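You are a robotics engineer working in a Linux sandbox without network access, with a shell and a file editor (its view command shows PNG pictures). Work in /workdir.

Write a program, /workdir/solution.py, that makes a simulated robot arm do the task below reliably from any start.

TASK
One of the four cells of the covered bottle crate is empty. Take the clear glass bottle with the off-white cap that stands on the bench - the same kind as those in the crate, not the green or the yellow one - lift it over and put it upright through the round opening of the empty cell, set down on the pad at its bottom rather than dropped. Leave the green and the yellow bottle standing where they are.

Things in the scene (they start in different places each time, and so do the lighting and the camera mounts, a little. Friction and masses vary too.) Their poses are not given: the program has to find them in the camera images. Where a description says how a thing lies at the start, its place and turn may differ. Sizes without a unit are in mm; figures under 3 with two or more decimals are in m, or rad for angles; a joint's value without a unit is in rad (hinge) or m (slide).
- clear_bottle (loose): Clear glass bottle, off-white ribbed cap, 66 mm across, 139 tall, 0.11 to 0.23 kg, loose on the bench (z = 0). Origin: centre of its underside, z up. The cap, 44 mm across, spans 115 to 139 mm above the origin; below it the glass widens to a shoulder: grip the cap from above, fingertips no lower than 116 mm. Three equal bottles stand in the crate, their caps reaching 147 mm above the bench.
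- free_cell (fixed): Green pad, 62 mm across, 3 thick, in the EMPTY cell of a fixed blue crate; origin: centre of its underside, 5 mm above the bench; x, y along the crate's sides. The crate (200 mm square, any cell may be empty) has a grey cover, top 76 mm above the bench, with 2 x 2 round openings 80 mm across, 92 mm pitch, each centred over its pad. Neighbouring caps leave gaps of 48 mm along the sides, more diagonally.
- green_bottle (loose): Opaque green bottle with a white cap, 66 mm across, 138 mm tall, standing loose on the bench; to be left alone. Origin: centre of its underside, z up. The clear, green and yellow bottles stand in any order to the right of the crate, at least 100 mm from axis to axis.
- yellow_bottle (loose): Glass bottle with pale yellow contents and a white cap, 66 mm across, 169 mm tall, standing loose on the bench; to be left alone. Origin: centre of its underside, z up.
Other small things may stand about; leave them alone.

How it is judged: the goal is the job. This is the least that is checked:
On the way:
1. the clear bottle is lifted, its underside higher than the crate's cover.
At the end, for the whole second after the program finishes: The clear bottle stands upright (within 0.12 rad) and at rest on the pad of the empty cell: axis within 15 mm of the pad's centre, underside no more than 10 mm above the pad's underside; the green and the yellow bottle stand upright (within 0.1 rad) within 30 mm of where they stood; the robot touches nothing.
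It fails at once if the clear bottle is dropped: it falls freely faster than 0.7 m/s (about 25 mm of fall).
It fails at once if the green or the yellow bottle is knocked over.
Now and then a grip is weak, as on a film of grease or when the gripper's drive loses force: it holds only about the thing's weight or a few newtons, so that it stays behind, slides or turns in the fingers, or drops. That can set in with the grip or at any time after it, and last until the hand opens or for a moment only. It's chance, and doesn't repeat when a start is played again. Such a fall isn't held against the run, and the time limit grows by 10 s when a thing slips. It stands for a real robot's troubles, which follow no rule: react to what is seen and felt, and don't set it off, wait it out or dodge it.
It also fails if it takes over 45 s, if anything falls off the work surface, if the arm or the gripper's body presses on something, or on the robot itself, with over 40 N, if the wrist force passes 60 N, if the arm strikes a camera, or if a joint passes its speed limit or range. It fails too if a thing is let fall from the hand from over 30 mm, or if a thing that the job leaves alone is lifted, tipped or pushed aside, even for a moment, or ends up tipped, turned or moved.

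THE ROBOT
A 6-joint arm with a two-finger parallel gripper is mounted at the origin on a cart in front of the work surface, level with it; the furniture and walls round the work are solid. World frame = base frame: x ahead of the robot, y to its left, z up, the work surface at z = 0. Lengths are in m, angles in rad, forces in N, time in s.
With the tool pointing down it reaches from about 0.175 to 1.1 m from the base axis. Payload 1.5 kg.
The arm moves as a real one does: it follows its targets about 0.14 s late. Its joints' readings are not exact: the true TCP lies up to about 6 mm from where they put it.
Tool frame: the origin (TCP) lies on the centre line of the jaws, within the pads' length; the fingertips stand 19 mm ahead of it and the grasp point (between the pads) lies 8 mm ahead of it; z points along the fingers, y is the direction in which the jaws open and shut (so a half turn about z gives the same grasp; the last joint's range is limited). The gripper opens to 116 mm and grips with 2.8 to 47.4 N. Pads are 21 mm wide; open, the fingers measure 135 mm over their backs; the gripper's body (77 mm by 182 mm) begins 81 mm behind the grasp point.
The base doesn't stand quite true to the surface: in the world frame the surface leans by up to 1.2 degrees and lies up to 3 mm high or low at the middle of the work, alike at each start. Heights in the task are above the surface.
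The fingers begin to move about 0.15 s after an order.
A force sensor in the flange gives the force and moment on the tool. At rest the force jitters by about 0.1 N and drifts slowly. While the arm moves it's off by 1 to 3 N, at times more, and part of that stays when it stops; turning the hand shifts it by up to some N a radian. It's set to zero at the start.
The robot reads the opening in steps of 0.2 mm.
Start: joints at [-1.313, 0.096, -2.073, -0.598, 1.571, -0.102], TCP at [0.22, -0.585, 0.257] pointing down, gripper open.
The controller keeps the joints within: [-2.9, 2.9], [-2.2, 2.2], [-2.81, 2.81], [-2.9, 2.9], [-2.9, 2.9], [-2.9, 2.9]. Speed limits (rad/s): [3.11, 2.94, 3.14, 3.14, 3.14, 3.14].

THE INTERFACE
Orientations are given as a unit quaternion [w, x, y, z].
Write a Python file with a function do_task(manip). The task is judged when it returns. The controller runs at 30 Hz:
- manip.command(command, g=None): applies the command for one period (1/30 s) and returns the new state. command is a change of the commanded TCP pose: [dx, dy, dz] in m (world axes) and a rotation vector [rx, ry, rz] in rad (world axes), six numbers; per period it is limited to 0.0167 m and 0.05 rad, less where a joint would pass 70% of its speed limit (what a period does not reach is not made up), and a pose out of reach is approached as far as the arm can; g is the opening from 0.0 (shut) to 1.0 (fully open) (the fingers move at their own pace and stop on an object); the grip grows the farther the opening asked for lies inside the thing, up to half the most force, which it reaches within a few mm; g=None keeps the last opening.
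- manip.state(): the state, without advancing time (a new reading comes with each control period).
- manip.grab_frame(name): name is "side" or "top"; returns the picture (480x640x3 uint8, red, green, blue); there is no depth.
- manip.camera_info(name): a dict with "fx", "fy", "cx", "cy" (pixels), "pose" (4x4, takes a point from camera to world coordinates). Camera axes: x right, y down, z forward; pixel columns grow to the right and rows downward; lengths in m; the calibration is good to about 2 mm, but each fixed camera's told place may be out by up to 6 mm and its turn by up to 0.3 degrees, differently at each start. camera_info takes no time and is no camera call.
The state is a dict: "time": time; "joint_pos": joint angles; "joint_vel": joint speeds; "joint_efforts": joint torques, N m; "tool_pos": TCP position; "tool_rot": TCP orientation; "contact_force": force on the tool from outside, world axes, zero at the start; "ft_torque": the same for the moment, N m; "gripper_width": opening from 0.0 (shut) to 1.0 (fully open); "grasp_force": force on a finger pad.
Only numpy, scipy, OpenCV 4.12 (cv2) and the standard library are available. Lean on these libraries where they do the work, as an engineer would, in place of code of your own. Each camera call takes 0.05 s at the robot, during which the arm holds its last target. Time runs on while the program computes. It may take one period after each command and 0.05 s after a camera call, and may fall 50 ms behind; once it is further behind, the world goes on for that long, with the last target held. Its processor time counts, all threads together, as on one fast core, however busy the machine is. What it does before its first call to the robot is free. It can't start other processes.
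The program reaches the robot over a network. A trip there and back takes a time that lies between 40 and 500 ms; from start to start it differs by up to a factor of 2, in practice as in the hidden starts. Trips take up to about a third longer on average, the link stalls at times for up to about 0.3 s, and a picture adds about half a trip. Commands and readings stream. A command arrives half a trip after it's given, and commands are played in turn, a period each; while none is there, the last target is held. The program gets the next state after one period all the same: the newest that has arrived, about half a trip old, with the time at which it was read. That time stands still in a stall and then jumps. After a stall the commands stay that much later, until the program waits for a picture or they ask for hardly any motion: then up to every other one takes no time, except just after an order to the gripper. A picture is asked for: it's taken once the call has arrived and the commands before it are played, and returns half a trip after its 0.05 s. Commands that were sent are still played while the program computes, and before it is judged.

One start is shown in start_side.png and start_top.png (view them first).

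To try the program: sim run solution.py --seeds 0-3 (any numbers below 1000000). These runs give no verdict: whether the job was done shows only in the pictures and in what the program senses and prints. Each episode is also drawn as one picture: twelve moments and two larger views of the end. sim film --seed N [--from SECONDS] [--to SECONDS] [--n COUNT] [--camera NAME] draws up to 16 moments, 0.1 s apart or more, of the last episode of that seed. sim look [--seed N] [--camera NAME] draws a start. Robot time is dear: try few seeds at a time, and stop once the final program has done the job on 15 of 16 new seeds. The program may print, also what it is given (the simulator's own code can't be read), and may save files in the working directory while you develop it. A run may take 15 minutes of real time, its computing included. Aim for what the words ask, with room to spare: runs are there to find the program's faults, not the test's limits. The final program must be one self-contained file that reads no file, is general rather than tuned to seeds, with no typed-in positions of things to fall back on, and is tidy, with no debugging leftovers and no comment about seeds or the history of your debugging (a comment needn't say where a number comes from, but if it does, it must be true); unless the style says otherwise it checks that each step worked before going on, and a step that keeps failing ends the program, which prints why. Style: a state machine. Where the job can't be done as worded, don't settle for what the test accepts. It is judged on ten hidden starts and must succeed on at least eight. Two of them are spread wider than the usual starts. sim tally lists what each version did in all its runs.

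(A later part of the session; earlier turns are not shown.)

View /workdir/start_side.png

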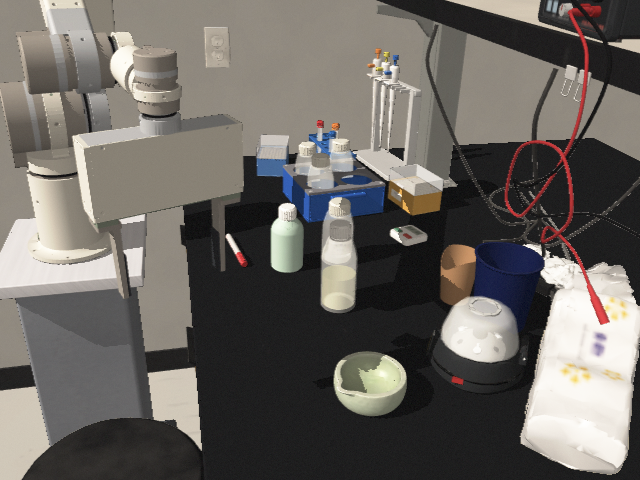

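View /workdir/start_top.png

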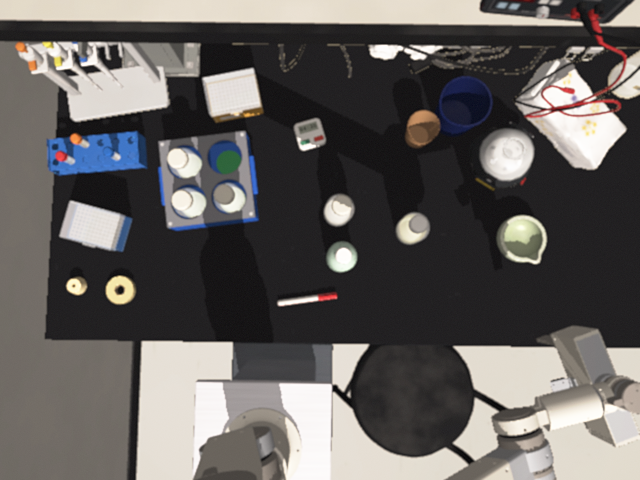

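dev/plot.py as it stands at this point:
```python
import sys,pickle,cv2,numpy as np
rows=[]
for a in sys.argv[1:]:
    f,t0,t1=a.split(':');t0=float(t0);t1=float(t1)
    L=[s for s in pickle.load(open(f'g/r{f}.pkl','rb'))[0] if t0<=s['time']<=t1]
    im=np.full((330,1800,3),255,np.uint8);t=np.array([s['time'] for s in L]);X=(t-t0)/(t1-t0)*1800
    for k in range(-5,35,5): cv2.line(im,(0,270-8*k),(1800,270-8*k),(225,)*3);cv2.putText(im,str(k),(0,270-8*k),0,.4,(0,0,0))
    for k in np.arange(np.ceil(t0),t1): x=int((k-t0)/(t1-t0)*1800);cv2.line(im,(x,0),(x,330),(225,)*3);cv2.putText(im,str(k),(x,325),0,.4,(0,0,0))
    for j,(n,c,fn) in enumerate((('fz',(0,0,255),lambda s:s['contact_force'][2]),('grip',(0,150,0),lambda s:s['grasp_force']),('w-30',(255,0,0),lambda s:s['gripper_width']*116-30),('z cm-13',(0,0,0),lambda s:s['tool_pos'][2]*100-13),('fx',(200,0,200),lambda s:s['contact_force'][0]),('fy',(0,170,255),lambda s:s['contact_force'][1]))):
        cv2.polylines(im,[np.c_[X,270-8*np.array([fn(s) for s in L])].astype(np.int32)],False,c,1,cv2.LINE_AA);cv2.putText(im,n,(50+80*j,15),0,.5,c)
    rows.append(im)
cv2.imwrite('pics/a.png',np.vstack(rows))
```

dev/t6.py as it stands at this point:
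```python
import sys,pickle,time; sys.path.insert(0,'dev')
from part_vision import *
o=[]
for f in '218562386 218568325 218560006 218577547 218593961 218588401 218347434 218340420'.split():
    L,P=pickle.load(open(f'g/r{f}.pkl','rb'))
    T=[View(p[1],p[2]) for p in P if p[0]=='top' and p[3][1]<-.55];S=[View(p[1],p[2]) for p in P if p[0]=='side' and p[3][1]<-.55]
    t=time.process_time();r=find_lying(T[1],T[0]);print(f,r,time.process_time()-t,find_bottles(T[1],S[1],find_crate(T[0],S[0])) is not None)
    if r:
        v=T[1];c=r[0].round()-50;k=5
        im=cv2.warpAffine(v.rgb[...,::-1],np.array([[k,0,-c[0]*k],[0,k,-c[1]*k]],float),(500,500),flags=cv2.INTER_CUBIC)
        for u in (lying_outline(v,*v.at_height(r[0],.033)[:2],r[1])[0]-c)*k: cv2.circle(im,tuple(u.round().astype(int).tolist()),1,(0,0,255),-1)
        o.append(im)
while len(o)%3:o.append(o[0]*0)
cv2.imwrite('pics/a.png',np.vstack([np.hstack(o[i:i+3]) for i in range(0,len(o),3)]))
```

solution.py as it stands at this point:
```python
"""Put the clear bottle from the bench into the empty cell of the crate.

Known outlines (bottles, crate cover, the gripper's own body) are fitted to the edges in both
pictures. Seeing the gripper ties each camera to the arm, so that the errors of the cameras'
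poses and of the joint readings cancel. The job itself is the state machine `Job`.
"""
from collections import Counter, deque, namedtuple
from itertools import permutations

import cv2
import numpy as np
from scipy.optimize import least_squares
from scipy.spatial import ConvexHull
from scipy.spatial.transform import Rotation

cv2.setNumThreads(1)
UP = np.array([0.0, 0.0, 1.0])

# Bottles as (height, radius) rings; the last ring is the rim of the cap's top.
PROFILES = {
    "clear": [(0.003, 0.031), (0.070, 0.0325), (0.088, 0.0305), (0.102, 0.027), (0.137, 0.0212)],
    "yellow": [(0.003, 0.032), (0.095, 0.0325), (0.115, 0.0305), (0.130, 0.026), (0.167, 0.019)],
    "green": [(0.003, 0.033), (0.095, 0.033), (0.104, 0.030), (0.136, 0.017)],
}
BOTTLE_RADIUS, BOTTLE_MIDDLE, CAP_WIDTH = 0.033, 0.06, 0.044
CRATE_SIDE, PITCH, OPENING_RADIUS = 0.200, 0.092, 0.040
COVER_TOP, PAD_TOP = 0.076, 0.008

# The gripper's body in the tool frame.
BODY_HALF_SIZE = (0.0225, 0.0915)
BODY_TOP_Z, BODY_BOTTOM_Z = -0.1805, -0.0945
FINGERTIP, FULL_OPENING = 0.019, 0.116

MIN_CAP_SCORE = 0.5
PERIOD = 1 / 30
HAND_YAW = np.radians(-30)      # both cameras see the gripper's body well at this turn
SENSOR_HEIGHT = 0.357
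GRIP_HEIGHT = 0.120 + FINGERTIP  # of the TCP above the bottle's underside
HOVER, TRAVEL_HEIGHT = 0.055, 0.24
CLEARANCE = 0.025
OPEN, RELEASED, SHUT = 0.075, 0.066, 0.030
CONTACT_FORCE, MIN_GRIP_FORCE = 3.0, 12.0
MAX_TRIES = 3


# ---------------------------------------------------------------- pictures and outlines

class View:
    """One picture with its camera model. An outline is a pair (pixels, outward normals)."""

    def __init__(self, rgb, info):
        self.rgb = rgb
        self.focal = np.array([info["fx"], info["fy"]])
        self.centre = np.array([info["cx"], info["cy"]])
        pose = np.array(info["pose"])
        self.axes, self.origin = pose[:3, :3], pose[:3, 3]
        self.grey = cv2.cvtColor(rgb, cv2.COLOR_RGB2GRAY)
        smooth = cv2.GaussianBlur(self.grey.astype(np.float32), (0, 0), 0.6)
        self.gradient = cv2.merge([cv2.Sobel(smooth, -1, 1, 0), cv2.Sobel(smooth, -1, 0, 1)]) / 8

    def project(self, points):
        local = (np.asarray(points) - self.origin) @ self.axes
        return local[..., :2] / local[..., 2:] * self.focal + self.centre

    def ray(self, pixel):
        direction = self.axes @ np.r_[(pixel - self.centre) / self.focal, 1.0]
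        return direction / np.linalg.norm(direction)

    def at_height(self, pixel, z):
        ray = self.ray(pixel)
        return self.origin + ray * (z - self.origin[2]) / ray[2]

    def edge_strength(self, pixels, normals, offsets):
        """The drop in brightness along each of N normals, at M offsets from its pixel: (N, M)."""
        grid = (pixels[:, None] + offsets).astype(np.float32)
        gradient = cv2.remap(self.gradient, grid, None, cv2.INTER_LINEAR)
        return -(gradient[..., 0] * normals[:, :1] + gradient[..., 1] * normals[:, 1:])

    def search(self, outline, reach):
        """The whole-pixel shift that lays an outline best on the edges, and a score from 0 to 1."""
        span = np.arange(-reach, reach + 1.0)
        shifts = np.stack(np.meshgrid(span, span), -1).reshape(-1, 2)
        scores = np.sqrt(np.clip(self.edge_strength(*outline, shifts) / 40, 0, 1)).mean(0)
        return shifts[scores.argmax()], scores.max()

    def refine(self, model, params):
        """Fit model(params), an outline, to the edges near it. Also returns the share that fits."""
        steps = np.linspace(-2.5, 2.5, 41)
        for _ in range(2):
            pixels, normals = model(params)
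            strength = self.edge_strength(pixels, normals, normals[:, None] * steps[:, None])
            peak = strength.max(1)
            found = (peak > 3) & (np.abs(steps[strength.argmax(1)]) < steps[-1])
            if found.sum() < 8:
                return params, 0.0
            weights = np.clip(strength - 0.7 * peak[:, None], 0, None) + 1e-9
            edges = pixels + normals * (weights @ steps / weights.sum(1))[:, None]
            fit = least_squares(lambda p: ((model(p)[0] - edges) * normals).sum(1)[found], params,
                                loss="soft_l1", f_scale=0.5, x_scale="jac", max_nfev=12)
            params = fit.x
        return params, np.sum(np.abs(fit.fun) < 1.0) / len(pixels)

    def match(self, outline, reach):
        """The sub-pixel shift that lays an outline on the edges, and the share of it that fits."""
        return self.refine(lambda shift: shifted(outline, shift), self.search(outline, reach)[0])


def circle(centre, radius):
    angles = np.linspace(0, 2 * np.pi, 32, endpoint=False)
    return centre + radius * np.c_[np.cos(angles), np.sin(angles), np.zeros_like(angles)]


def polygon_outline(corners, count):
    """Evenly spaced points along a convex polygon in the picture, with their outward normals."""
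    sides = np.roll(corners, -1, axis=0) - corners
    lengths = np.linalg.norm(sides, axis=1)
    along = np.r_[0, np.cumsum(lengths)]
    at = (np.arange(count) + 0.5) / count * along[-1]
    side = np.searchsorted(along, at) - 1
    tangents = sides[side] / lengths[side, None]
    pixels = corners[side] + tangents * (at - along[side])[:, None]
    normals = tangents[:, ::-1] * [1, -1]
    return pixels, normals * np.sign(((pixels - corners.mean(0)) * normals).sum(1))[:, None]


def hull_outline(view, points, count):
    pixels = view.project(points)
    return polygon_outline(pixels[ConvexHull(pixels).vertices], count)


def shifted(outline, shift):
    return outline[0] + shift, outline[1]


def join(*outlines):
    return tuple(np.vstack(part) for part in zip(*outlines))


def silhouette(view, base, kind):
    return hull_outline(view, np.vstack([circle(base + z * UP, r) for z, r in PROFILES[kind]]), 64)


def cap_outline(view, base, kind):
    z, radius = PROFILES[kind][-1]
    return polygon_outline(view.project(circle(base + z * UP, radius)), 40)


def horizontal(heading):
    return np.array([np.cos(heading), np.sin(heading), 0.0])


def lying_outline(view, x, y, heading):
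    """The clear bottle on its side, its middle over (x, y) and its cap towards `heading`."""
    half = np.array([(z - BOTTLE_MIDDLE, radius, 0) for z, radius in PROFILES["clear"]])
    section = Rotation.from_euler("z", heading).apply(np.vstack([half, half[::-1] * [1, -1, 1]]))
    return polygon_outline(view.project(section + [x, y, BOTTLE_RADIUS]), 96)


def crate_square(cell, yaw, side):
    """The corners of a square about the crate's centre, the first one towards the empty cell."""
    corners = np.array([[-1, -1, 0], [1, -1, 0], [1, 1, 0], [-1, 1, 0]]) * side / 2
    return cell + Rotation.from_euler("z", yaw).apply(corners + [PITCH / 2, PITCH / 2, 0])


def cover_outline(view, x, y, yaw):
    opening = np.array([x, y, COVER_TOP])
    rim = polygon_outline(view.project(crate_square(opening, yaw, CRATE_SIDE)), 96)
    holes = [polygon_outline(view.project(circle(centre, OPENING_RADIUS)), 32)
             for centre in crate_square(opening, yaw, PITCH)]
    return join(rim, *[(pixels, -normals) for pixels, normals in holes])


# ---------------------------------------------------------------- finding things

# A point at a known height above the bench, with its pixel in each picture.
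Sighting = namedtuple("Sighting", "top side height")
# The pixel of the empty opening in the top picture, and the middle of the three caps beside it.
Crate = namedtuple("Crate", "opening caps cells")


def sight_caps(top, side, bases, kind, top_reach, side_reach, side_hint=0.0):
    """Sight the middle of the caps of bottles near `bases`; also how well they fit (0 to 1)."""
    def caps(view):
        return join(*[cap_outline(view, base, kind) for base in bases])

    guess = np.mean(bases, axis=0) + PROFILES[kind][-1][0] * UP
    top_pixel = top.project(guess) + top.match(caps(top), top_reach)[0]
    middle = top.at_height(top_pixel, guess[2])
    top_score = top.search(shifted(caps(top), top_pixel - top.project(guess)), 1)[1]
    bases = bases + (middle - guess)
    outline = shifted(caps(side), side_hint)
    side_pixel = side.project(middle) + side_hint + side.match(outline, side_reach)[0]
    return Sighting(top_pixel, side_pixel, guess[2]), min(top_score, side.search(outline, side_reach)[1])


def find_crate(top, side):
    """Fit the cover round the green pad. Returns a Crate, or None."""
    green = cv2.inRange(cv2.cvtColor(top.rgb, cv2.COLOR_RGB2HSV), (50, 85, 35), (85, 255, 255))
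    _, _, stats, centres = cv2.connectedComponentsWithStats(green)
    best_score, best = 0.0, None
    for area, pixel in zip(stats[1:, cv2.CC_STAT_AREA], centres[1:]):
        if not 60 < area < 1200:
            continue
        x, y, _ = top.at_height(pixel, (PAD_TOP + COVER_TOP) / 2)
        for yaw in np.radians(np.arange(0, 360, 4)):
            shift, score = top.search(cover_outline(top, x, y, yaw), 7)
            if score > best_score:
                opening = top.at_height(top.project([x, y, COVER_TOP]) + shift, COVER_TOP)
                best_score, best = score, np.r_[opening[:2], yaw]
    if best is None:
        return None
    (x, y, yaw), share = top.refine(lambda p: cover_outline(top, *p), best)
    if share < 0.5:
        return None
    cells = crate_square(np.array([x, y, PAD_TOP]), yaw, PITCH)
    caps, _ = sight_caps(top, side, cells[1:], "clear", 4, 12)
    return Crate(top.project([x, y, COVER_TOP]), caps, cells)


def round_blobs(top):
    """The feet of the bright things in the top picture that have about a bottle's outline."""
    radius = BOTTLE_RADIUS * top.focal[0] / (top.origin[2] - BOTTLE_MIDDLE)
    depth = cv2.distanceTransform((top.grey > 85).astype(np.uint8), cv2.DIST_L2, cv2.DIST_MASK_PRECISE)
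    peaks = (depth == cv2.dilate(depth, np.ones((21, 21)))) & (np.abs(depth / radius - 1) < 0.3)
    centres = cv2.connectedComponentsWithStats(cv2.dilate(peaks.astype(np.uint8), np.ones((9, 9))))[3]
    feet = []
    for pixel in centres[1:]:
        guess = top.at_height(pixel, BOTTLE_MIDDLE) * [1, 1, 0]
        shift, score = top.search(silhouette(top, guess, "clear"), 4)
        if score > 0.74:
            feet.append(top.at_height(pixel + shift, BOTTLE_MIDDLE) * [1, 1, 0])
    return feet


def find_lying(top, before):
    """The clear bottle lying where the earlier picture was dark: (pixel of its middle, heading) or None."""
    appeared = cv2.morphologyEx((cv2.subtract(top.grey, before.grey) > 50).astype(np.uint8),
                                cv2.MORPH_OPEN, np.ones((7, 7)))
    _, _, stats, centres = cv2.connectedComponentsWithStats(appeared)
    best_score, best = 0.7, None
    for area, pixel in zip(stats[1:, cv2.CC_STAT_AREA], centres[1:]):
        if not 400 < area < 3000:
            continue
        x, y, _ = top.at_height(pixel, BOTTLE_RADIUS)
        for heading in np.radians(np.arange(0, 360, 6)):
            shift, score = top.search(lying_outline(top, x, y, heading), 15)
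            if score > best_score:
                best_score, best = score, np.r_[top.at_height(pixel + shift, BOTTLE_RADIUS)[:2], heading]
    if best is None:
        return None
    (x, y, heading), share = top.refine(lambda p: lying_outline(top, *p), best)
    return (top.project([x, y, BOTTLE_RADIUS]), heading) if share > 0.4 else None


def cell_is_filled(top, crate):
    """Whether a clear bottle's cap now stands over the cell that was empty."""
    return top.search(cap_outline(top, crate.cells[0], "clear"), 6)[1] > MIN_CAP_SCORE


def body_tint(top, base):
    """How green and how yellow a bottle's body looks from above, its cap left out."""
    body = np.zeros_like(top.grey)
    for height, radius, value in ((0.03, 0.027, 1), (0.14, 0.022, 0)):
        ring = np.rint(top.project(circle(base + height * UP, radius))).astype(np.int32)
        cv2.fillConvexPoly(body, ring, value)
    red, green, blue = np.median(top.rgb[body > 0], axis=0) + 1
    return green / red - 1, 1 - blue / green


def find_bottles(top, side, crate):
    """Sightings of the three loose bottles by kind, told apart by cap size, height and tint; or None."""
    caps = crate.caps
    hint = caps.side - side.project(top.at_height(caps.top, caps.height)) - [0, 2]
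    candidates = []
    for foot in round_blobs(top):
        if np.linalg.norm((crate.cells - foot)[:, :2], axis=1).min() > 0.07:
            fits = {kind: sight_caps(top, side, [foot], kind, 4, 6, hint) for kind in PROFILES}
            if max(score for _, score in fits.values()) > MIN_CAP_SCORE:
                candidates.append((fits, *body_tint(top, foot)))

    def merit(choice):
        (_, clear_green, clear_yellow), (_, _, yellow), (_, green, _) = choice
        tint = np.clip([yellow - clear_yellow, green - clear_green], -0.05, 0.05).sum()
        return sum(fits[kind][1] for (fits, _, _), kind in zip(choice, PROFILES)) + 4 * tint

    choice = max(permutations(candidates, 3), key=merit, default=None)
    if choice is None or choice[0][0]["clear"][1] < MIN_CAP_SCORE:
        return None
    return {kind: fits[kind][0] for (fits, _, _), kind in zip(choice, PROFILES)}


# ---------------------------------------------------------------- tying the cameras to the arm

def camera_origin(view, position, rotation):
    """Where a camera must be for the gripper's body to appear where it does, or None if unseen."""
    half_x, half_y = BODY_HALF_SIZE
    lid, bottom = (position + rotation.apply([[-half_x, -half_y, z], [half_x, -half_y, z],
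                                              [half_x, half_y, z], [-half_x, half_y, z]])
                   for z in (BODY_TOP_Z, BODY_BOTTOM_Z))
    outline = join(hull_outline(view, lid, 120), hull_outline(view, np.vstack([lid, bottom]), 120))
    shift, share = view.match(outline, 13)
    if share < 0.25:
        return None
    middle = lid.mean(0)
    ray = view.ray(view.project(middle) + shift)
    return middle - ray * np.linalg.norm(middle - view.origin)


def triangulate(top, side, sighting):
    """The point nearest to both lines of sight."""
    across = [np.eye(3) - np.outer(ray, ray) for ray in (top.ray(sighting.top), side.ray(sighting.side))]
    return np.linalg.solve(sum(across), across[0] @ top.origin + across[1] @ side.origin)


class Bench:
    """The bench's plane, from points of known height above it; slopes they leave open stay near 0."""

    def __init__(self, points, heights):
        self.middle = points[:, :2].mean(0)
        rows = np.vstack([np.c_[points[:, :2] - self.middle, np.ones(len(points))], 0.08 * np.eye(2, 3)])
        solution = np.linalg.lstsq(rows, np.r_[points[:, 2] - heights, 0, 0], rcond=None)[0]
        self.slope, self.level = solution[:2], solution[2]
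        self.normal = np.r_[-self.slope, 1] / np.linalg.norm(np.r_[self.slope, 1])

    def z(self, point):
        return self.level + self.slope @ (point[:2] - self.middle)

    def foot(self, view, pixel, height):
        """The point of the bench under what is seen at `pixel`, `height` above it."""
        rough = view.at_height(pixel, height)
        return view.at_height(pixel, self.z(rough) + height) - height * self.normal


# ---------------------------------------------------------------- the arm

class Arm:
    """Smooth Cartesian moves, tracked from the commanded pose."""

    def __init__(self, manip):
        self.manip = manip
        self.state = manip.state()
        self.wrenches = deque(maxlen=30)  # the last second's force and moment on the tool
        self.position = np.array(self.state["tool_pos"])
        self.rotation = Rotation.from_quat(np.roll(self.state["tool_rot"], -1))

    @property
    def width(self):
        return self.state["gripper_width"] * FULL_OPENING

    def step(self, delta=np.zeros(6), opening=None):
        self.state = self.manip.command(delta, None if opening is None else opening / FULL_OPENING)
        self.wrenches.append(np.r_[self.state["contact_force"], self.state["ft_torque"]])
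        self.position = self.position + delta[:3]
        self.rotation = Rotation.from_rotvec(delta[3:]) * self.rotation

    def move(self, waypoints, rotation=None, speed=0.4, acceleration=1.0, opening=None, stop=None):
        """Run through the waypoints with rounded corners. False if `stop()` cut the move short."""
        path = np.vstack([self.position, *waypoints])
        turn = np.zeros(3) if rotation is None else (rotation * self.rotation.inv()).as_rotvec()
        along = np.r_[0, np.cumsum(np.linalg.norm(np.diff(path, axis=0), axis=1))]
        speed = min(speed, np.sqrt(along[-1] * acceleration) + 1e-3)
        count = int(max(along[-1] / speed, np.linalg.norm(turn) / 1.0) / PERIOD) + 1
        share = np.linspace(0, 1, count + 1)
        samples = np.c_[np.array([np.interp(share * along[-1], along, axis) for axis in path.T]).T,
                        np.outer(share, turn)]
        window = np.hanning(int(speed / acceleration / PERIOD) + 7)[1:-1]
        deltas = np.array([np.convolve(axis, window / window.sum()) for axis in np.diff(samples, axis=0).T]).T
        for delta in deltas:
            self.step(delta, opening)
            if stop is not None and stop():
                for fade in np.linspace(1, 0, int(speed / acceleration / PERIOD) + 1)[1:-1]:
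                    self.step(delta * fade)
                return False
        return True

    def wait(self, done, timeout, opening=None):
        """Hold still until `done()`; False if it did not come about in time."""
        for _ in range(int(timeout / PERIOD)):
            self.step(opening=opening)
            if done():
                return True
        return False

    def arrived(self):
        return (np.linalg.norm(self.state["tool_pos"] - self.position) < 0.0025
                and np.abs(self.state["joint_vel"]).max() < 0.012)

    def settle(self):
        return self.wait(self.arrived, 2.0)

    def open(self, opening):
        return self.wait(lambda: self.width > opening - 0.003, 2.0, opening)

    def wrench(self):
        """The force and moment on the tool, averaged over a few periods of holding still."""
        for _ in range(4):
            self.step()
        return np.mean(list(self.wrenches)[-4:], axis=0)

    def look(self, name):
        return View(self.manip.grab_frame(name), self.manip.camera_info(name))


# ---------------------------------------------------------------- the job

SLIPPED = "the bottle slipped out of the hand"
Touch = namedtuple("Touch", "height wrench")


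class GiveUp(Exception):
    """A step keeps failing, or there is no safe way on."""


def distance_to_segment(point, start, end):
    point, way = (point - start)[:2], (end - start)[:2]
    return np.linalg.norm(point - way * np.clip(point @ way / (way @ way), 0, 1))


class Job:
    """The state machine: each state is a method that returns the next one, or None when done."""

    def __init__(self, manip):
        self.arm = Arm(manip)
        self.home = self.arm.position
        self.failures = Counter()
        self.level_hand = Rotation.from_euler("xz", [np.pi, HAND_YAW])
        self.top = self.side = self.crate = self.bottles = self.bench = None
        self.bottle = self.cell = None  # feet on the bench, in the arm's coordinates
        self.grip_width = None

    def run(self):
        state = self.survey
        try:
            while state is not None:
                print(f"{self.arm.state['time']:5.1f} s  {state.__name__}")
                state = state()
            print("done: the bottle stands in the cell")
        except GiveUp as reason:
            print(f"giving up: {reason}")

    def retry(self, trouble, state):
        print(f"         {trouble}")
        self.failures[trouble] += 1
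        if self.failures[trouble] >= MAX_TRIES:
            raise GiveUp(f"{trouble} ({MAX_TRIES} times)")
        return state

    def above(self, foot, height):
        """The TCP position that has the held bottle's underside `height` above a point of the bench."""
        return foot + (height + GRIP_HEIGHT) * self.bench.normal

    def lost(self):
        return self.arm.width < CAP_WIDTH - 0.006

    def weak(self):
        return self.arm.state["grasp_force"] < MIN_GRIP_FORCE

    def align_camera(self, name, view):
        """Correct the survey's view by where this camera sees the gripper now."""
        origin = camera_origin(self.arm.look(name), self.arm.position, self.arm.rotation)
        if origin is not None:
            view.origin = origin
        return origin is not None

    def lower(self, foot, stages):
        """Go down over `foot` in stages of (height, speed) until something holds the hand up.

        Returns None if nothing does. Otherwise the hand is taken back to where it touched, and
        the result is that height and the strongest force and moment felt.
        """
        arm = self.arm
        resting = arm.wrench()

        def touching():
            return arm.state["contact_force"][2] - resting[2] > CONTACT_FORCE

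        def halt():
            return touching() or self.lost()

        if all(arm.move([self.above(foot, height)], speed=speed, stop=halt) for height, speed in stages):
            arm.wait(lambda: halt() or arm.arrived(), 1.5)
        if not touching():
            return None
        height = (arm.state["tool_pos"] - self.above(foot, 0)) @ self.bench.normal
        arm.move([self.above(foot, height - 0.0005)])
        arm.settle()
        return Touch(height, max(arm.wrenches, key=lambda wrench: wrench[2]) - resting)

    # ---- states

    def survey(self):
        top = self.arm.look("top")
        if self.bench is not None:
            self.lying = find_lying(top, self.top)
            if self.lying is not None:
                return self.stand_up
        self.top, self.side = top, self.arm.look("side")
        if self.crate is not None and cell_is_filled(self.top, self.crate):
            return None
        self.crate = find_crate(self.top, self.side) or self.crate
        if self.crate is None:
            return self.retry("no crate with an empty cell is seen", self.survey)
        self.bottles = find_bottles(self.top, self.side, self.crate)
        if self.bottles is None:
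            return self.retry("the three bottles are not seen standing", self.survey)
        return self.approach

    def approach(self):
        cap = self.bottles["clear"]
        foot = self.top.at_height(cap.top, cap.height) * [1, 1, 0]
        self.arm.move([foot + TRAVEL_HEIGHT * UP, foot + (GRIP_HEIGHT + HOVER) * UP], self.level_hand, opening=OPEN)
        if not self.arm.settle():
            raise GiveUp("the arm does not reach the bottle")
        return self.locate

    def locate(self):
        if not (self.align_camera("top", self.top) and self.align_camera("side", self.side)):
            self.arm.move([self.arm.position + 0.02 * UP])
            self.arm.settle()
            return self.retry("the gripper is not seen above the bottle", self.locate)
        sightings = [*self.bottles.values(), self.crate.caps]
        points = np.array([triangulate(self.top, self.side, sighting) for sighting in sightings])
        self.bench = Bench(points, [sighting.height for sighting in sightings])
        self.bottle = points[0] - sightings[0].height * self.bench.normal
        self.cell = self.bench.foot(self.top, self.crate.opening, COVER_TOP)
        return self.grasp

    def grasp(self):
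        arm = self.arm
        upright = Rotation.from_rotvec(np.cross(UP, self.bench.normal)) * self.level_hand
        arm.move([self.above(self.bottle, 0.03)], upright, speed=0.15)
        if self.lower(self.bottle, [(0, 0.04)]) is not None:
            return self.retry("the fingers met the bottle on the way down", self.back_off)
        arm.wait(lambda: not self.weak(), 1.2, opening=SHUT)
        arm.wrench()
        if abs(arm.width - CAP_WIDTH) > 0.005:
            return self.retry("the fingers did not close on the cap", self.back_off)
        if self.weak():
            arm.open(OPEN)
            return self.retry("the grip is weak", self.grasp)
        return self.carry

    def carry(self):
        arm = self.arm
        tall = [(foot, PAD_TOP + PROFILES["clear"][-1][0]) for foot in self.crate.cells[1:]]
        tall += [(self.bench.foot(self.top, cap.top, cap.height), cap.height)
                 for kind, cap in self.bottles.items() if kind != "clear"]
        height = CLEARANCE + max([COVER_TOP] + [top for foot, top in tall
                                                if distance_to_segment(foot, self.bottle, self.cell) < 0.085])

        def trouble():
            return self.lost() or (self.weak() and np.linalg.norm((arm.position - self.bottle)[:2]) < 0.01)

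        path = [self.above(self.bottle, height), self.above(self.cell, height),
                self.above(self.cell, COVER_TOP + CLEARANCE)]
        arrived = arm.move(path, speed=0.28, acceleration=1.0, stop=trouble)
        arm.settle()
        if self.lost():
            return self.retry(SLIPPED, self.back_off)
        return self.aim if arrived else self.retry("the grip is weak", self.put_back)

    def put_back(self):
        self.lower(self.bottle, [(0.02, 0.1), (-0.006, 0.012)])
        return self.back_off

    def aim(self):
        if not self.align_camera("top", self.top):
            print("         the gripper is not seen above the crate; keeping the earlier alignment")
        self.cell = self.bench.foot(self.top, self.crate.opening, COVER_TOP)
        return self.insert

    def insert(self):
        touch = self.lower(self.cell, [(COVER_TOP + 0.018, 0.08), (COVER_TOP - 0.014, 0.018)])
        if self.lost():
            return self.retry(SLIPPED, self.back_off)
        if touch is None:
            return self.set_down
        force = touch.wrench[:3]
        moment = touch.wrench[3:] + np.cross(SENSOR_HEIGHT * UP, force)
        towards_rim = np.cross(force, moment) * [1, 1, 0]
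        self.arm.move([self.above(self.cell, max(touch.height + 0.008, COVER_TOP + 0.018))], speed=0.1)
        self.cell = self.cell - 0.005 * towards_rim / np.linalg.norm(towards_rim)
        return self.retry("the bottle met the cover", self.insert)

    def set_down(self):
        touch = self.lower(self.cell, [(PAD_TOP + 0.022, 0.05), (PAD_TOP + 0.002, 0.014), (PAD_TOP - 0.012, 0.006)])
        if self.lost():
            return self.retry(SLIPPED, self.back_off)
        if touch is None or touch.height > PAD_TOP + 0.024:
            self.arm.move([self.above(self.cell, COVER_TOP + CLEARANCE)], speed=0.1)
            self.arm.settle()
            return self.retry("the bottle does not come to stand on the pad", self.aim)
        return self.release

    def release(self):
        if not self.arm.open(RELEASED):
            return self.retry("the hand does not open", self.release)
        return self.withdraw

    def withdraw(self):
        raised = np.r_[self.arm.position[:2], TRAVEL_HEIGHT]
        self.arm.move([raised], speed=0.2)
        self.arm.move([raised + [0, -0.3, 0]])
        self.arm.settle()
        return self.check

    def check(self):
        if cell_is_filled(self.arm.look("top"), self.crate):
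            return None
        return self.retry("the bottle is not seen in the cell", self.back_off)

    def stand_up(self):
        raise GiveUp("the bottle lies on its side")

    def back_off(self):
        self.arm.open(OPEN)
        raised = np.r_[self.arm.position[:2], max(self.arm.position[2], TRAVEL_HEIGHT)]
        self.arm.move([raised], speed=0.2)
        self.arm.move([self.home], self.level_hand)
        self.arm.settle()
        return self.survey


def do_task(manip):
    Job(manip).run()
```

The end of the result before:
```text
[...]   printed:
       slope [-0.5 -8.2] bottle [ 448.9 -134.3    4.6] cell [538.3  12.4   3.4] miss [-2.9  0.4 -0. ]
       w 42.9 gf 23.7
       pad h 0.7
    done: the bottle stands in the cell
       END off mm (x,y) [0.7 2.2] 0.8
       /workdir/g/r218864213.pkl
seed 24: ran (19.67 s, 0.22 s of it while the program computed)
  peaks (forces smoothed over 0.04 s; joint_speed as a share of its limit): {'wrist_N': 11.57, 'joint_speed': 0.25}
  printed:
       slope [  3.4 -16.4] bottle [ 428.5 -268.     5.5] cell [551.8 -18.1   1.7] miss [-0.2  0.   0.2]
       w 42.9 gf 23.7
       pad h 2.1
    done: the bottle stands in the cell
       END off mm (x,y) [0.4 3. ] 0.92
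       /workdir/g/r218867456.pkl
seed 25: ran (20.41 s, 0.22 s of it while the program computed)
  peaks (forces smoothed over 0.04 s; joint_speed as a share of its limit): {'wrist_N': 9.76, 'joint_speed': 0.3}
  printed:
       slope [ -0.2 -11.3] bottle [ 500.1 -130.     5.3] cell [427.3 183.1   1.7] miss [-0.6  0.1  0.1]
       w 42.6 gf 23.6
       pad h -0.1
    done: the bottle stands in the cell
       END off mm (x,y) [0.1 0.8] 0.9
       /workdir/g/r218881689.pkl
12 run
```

```bash
cd /workdir; python3 dev/plot.py 218831622:4:12 218874962:4:19 218840433:4:19 218841997:4:19 218815433:4:19
```

View /workdir/pics/a.png

```bash
cd /workdir; python3 - <<'E'
import pickle,numpy as np,cv2,sys
from solution import *
o=[];o2=[]
for f in '218874962 218840433 218841997 218815433 218881689 218864213 218498112 218494371'.split():
    L,P=pickle.load(open(f'g/r{f}.pkl','rb'))
    n,im,i,p,q,t=[x for x in P if x[0]=='side'][-1];v=View(im,i);Q=Rotation.from_quat(q);v.origin=camera_origin(v,p,Q)
    b=p+Q.apply([0,0,GRIP_HEIGHT]);c=v.project(b+.07*UP).round()-[40,60];k=6
    a=cv2.warpAffine(im[...,::-1],np.array([[k,0,-c[0]*k],[0,k,-c[1]*k]],float),(480,720),flags=cv2.INTER_CUBIC)
    for u in (silhouette(v,b,'clear')[0]-c)*k: cv2.circle(a,tuple(u.round().astype(int).tolist()),2,(0,0,255),-1)
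    o.append(a)
cv2.imwrite('pics/b.png',np.vstack([np.hstack(o[:4]),np.hstack(o[4:])]))
E
```

View /workdir/pics/b.png

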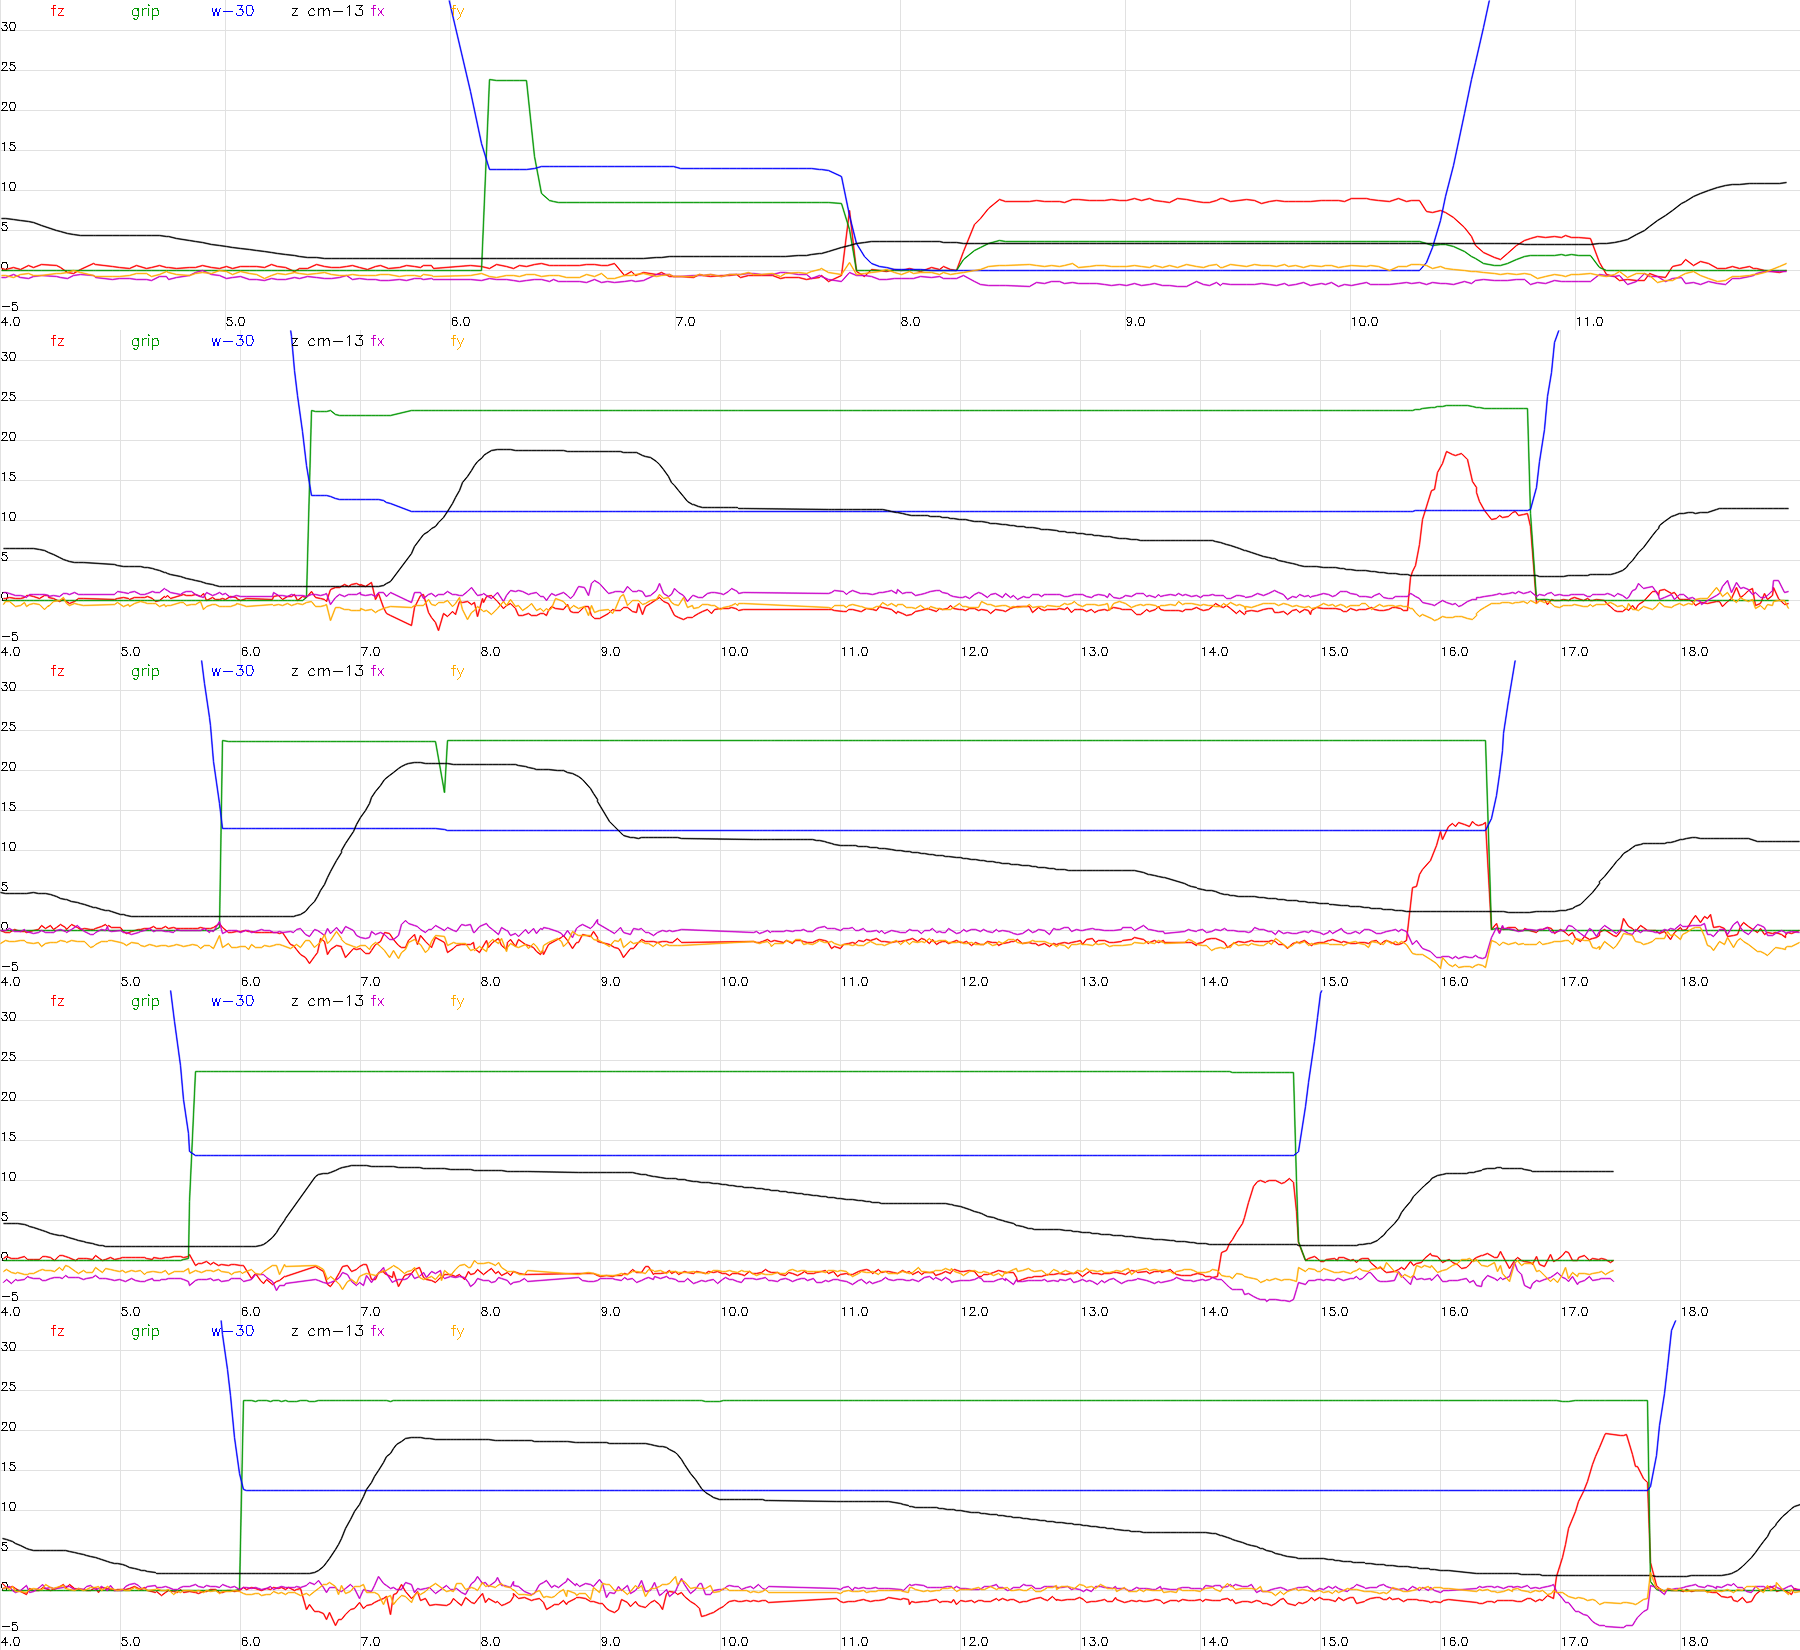

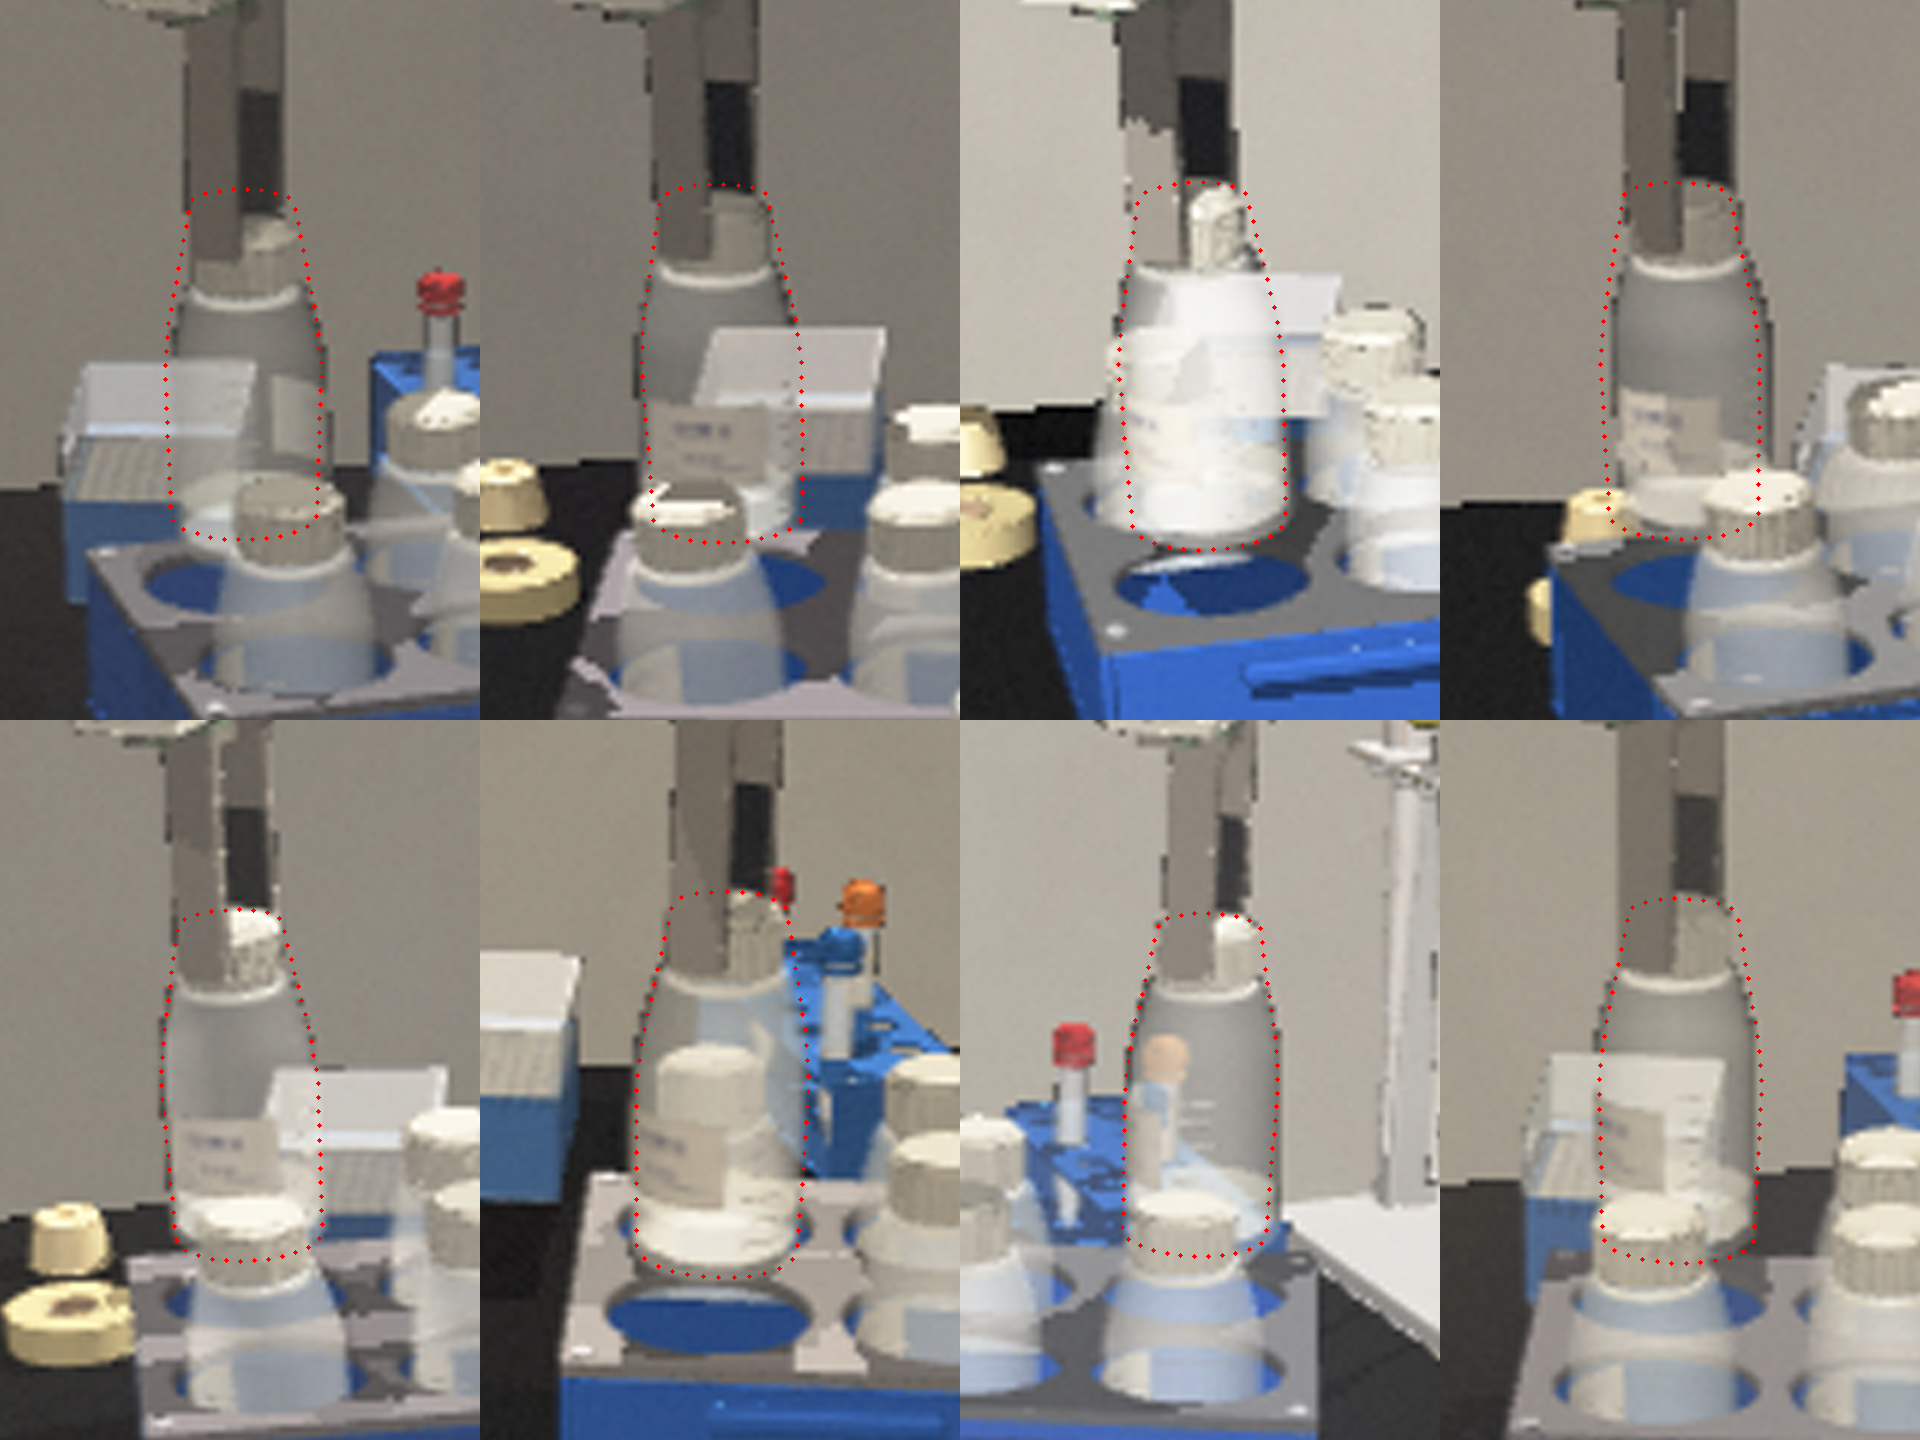

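```bash
cd /workdir; python3 - <<'E'
import pickle,numpy as np,glob
from solution import *
import solution
np.set_printoptions(precision=1,suppress=True,linewidth=200)
sh=[]
om=View.match
def m(s,o,r):
    x=om(s,o,r);sh.append(x[1]);return x
View.match=m
for f in sorted(glob.glob('g/r*.pkl')):
    L,P=pickle.load(open(f,'rb'));out=[]
    for n,im,i,p,q,t in P[2:6]:
        if p[1]<-.55: continue
        v=View(im,i);o=camera_origin(v,p,Rotation.from_quat(q));out.append('%s %.2f %s'%(n,sh[-1],None if o is None else (o-v.origin)*1e3))
    print(f[3:-4],' | '.join(out))
print()
for f in '218562386 218568325 218560006 218577547 218593961 218588401'.split():
    L,P=pickle.load(open(f'g/r{f}.pkl','rb'))
    T=[View(p[1],p[2]) for p in P if p[0]=='top' and p[3][1]<-.55];S=[View(p[1],p[2]) for p in P if p[0]=='side' and p[3][1]<-.55]
    top,side=T[1],S[1];c=find_crate(top,side);caps=c.caps;hint = caps.side - side.project(top.at_height(caps.top, caps.height)) - [0, 2]
    src=open('solution.py').read();ns={};exec(src.replace('score > 0.74','score > 0.55'),ns)
    for ft in ns['round_blobs'](top):
        if np.linalg.norm((c.cells-ft)[:,:2],axis=1).min()>.07: print(f,ft[:2]*1e3,'%.2f'%top.search(silhouette(top,ft,'clear'),1)[1],['%.2f'%sight_caps(top,side,[ft],k,4,6,hint)[1] for k in PROFILES])
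E
```

```text
218324650 top 0.85 [ 0.2  3.1 -0.1] | side 0.62 [-1.8  2.5  8.2] | top 0.57 [0.7 3.1 1.1] | top 0.66 [-0.3  2.7 -0. ]
218329018 top 0.74 [ 6.5 -3.   1.8] | side 0.61 [0.9 1.4 5.9] | top 0.65 [ 5.2 -0.4  0.8] | top 0.73 [ 6.5 -4.   1.7]
218340420 top 0.72 [ 2.3 -3.   1.3] | side 0.61 [ 3.4 -0.6  1.6]
218347434 top 0.76 [-3.8 -1.  -0.6] | side 0.53 [0.3 0.1 0.5]
218348250 top 0.80 [0.8 0.9 0. ] | side 0.64 [-0.8  0.7  1.6] | top 0.65 [1.  1.4 0.4] | top 0.75 [ 0.1 -0.8  0.1]
218352716 top 0.75 [-0.8 -1.2  0.4] | side 0.68 [ 4.8 -0.   3.2] | top 0.69 [1.7 0.2 0.3] | top 0.79 [ 0.5 -1.6  0.3]
218494371 top 0.65 [ 0.5 -1.5  0. ] | side 0.62 [ 2.7 -0.7 -0.9] | side 0.61 [ 0.5 -0.4 -2. ] | top 0.69 [ 0.6 -0.1  0. ]
218498112 top 0.70 [ 7.  -0.1  0.9] | side 0.45 [ 0.9 -0.4 -0.8] | side 0.50 [ 2.  -0.7 -0.9] | top 0.47 [8.7 2.6 3.3]
218499668 top 0.77 [-5.7 -3.9  0.7] | side 0.66 [5.1 0.5 5. ] | side 0.66 [ 5.7 -0.7  3.7] | top 0.62 [-5.7 -2.6 -1.4]
218501367 top 0.77 [1.3 1.  0.1] | side 0.60 [-2.5  2.8  6.9] | side 0.63 [-2.6  1.4  6.3] | top 0.57 [1.2 1.6 0.5]
218514751 top 0.74 [ 1.6 -5.2  1.2] | side 0.65 [6.5 0.  3.7] | side 0.69 [ 6.6 -0.5  3.7] | top 0.72 [ 1.2 -3.1 -0.3]
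218517587 top 0.82 [-1.3 -2.1 -0.1] | side 0.59 [1.7 0.3 3.4] | side 0.68 [1.2 0.1 2.3] | top 0.68 [-2.1 -1.2 -0.7]
218560006 top 0.65 [ 0.5 -1.5  0. ] | side 0.62 [ 2.9 -0.8 -0.9]
218562386 top 0.77 [1.3 1.  0.1] | side 0.60 [-2.5  2.8  6.9]
218568325 top 0.77 [-5.7 -3.9  0.7] | side 0.66 [5.1 0.5 5. ]
218577547 top 0.70 [ 7.  -0.1  0.9] | side 0.45 [ 0.9 -0.4 -0.8]
218588401 top 0.82 [-1.4 -2.  -0.1] | side 0.61 [1.7 0.3 3.4]
218593961 top 0.74 [ 1.6 -5.2  1.2] | side 0.66 [6.4 0.  3.6]
218749739 top 0.70 [ 7.1 -0.1  1. ] | side 0.43 [ 0.9 -0.5 -0.8] | side 0.70 [ 1.4 -0.4 -0. ]
218815433 top 0.71 [ 0.7 -7.6  2.6] | side 0.55 [3.  1.6 8.2] | side 0.63 [9.4 0.5 7.9] | top 0.63 [ 3.6 -4.7 -1.5]
218815679 top 0.80 [ 0.8 -3.1  0.5] | side 0.67 [1.3 1.4 6.3] | side 0.67 [-0.7  1.2  6.3] | top 0.67 [ 1.5 -1.6 -0.2]
218819291 top 0.85 [3.7 2.4 0.1] | side 0.61 [1.2 1.1 4.7] | side 0.62 [0.8 0.7 5.4] | top 0.64 [4.3 4.4 1.9]
218831622 top 0.74 [ 5.8 -3.9  1. ] | side 0.57 [5.  0.6 6.6]
218840433 top 0.73 [-2.2 -6.7  1.1] | side 0.61 [ 3.5 -0.9 -0.9] | side 0.63 [ 3.3 -0.8 -2.1] | top 0.59 [-0.7 -1.6 -0.5]
218840477 top 0.79 [-2.7 -8.3  0.9] | side 0.59 [-0.1  1.1  3.7] | side 0.60 [0.7 0.4 3.6] | top 0.61 [-0.8 -3.5 -1.3]
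218841997 top 0.72 [ 1.4  4.9 -0.8] | side 0.50 [-0.2  2.   6.4] | side 0.53 [-0.5  1.6  8.3] | top 0.63 [2.4 5.2 1.1]
218857543 top 0.70 [-3.2 -4.3  1.3] | side 0.57 [5.4 1.9 9.9] | side 0.65 [3.7 0.9 9.4] | top 0.59 [-3.8 -4.9 -0.9]
218864213 top 0.68 [ 0.4  2.6 -0.1] | side 0.62 [3.5 0.1 3. ] | side 0.66 [ 3.9 -0.1  4. ] | top 0.55 [0.2 3.4 0.4]
218867456 top 0.62 [ 4.2 -8.3  1.5] | side 0.63 [2.3 2.2 8.7] | side 0.70 [3.2 1.1 8.9] | top 0.59 [ 6.  -6.8  0.4]
218874962 top 0.82 [3.6 2.  0.6] | side 0.53 [ 2.6 -0.3  2.8] | side 0.60 [ 1.6 -0.3 -0.2] | top 0.67 [2.3 2.  0.8]
218881689 top 0.78 [5.2 0.3 0.6] | side 0.65 [ 0.6 -0.4 -0.9] | side 0.63 [-0.3 -0.1 -0.6] | top 0.47 [6.1 3.7 1.3]

218562386 [ 732.3 -100.1] 0.67 ['0.43', '0.34', '0.56']
218562386 [ 642.1 -213.6] 0.87 ['0.79', '0.20', '0.78']
218562386 [ 516.7 -234.5] 0.71 ['0.20', '0.09', '0.19']
218562386 [ 507.5 -363.5] 0.85 ['0.25', '0.97', '0.27']
218562386 [ 214.5 -182.6] 0.61 ['0.18', '0.10', '0.20']
218568325 [740.6 -95.8] 0.68 ['0.46', '0.36', '0.57']
218568325 [ 625.5 -206. ] 0.78 ['0.78', '0.50', '0.84']
218568325 [ 548.3 -207.3] 0.63 ['0.33', '0.47', '0.46']
218568325 [ 459.8 -144.5] 0.96 ['0.35', '0.68', '0.42']
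218568325 [ 221.4 -182.1] 0.62 ['0.16', '0.18', '0.16']
218560006 [732.9 -96.1] 0.70 ['0.42', '0.37', '0.55']
218560006 [ 605.  -245.1] 0.93 ['0.47', '0.90', '0.34']
218560006 [516.7 -92.6] 0.68 ['0.26', '0.36', '0.26']
218560006 [ 506.  -318.2] 0.88 ['0.65', '0.20', '0.80']
218577547 [724.7 -98. ] 0.68 ['0.40', '0.38', '0.54']
218577547 [554.9 -36.5] 0.70 ['0.54', '0.34', '0.51']
218577547 [ 453.4 -385.6] 0.88 ['0.64', '0.41', '0.79']
218577547 [ 414.1 -161.7] 1.00 ['0.40', '0.56', '0.36']
218577547 [ 205.9 -182.7] 0.61 ['0.21', '0.12', '0.28']
218593961 [733.3 -94.9] 0.69 ['0.53', '0.40', '0.56']
218593961 [ 645.4 -185.8] 0.81 ['0.79', '0.14', '0.84']
218593961 [571.6 -67.7] 0.63 ['0.16', '0.24', '0.23']
218593961 [ 493.1 -180.7] 0.98 ['0.39', '0.80', '0.43']
218593961 [ 216.  -180.5] 0.63 ['0.15', '0.16', '0.16']
218588401 [738.3 -96.6] 0.65 ['0.50', '0.31', '0.56']
218588401 [731.3 -44.8] 0.56 ['0.25', '0.41', '0.23']
218588401 [ 495.8 -333.1] 0.85 ['0.76', '0.14', '0.84']
218588401 [ 489.4 -190.4] 0.99 ['0.39', '0.77', '0.39']
```

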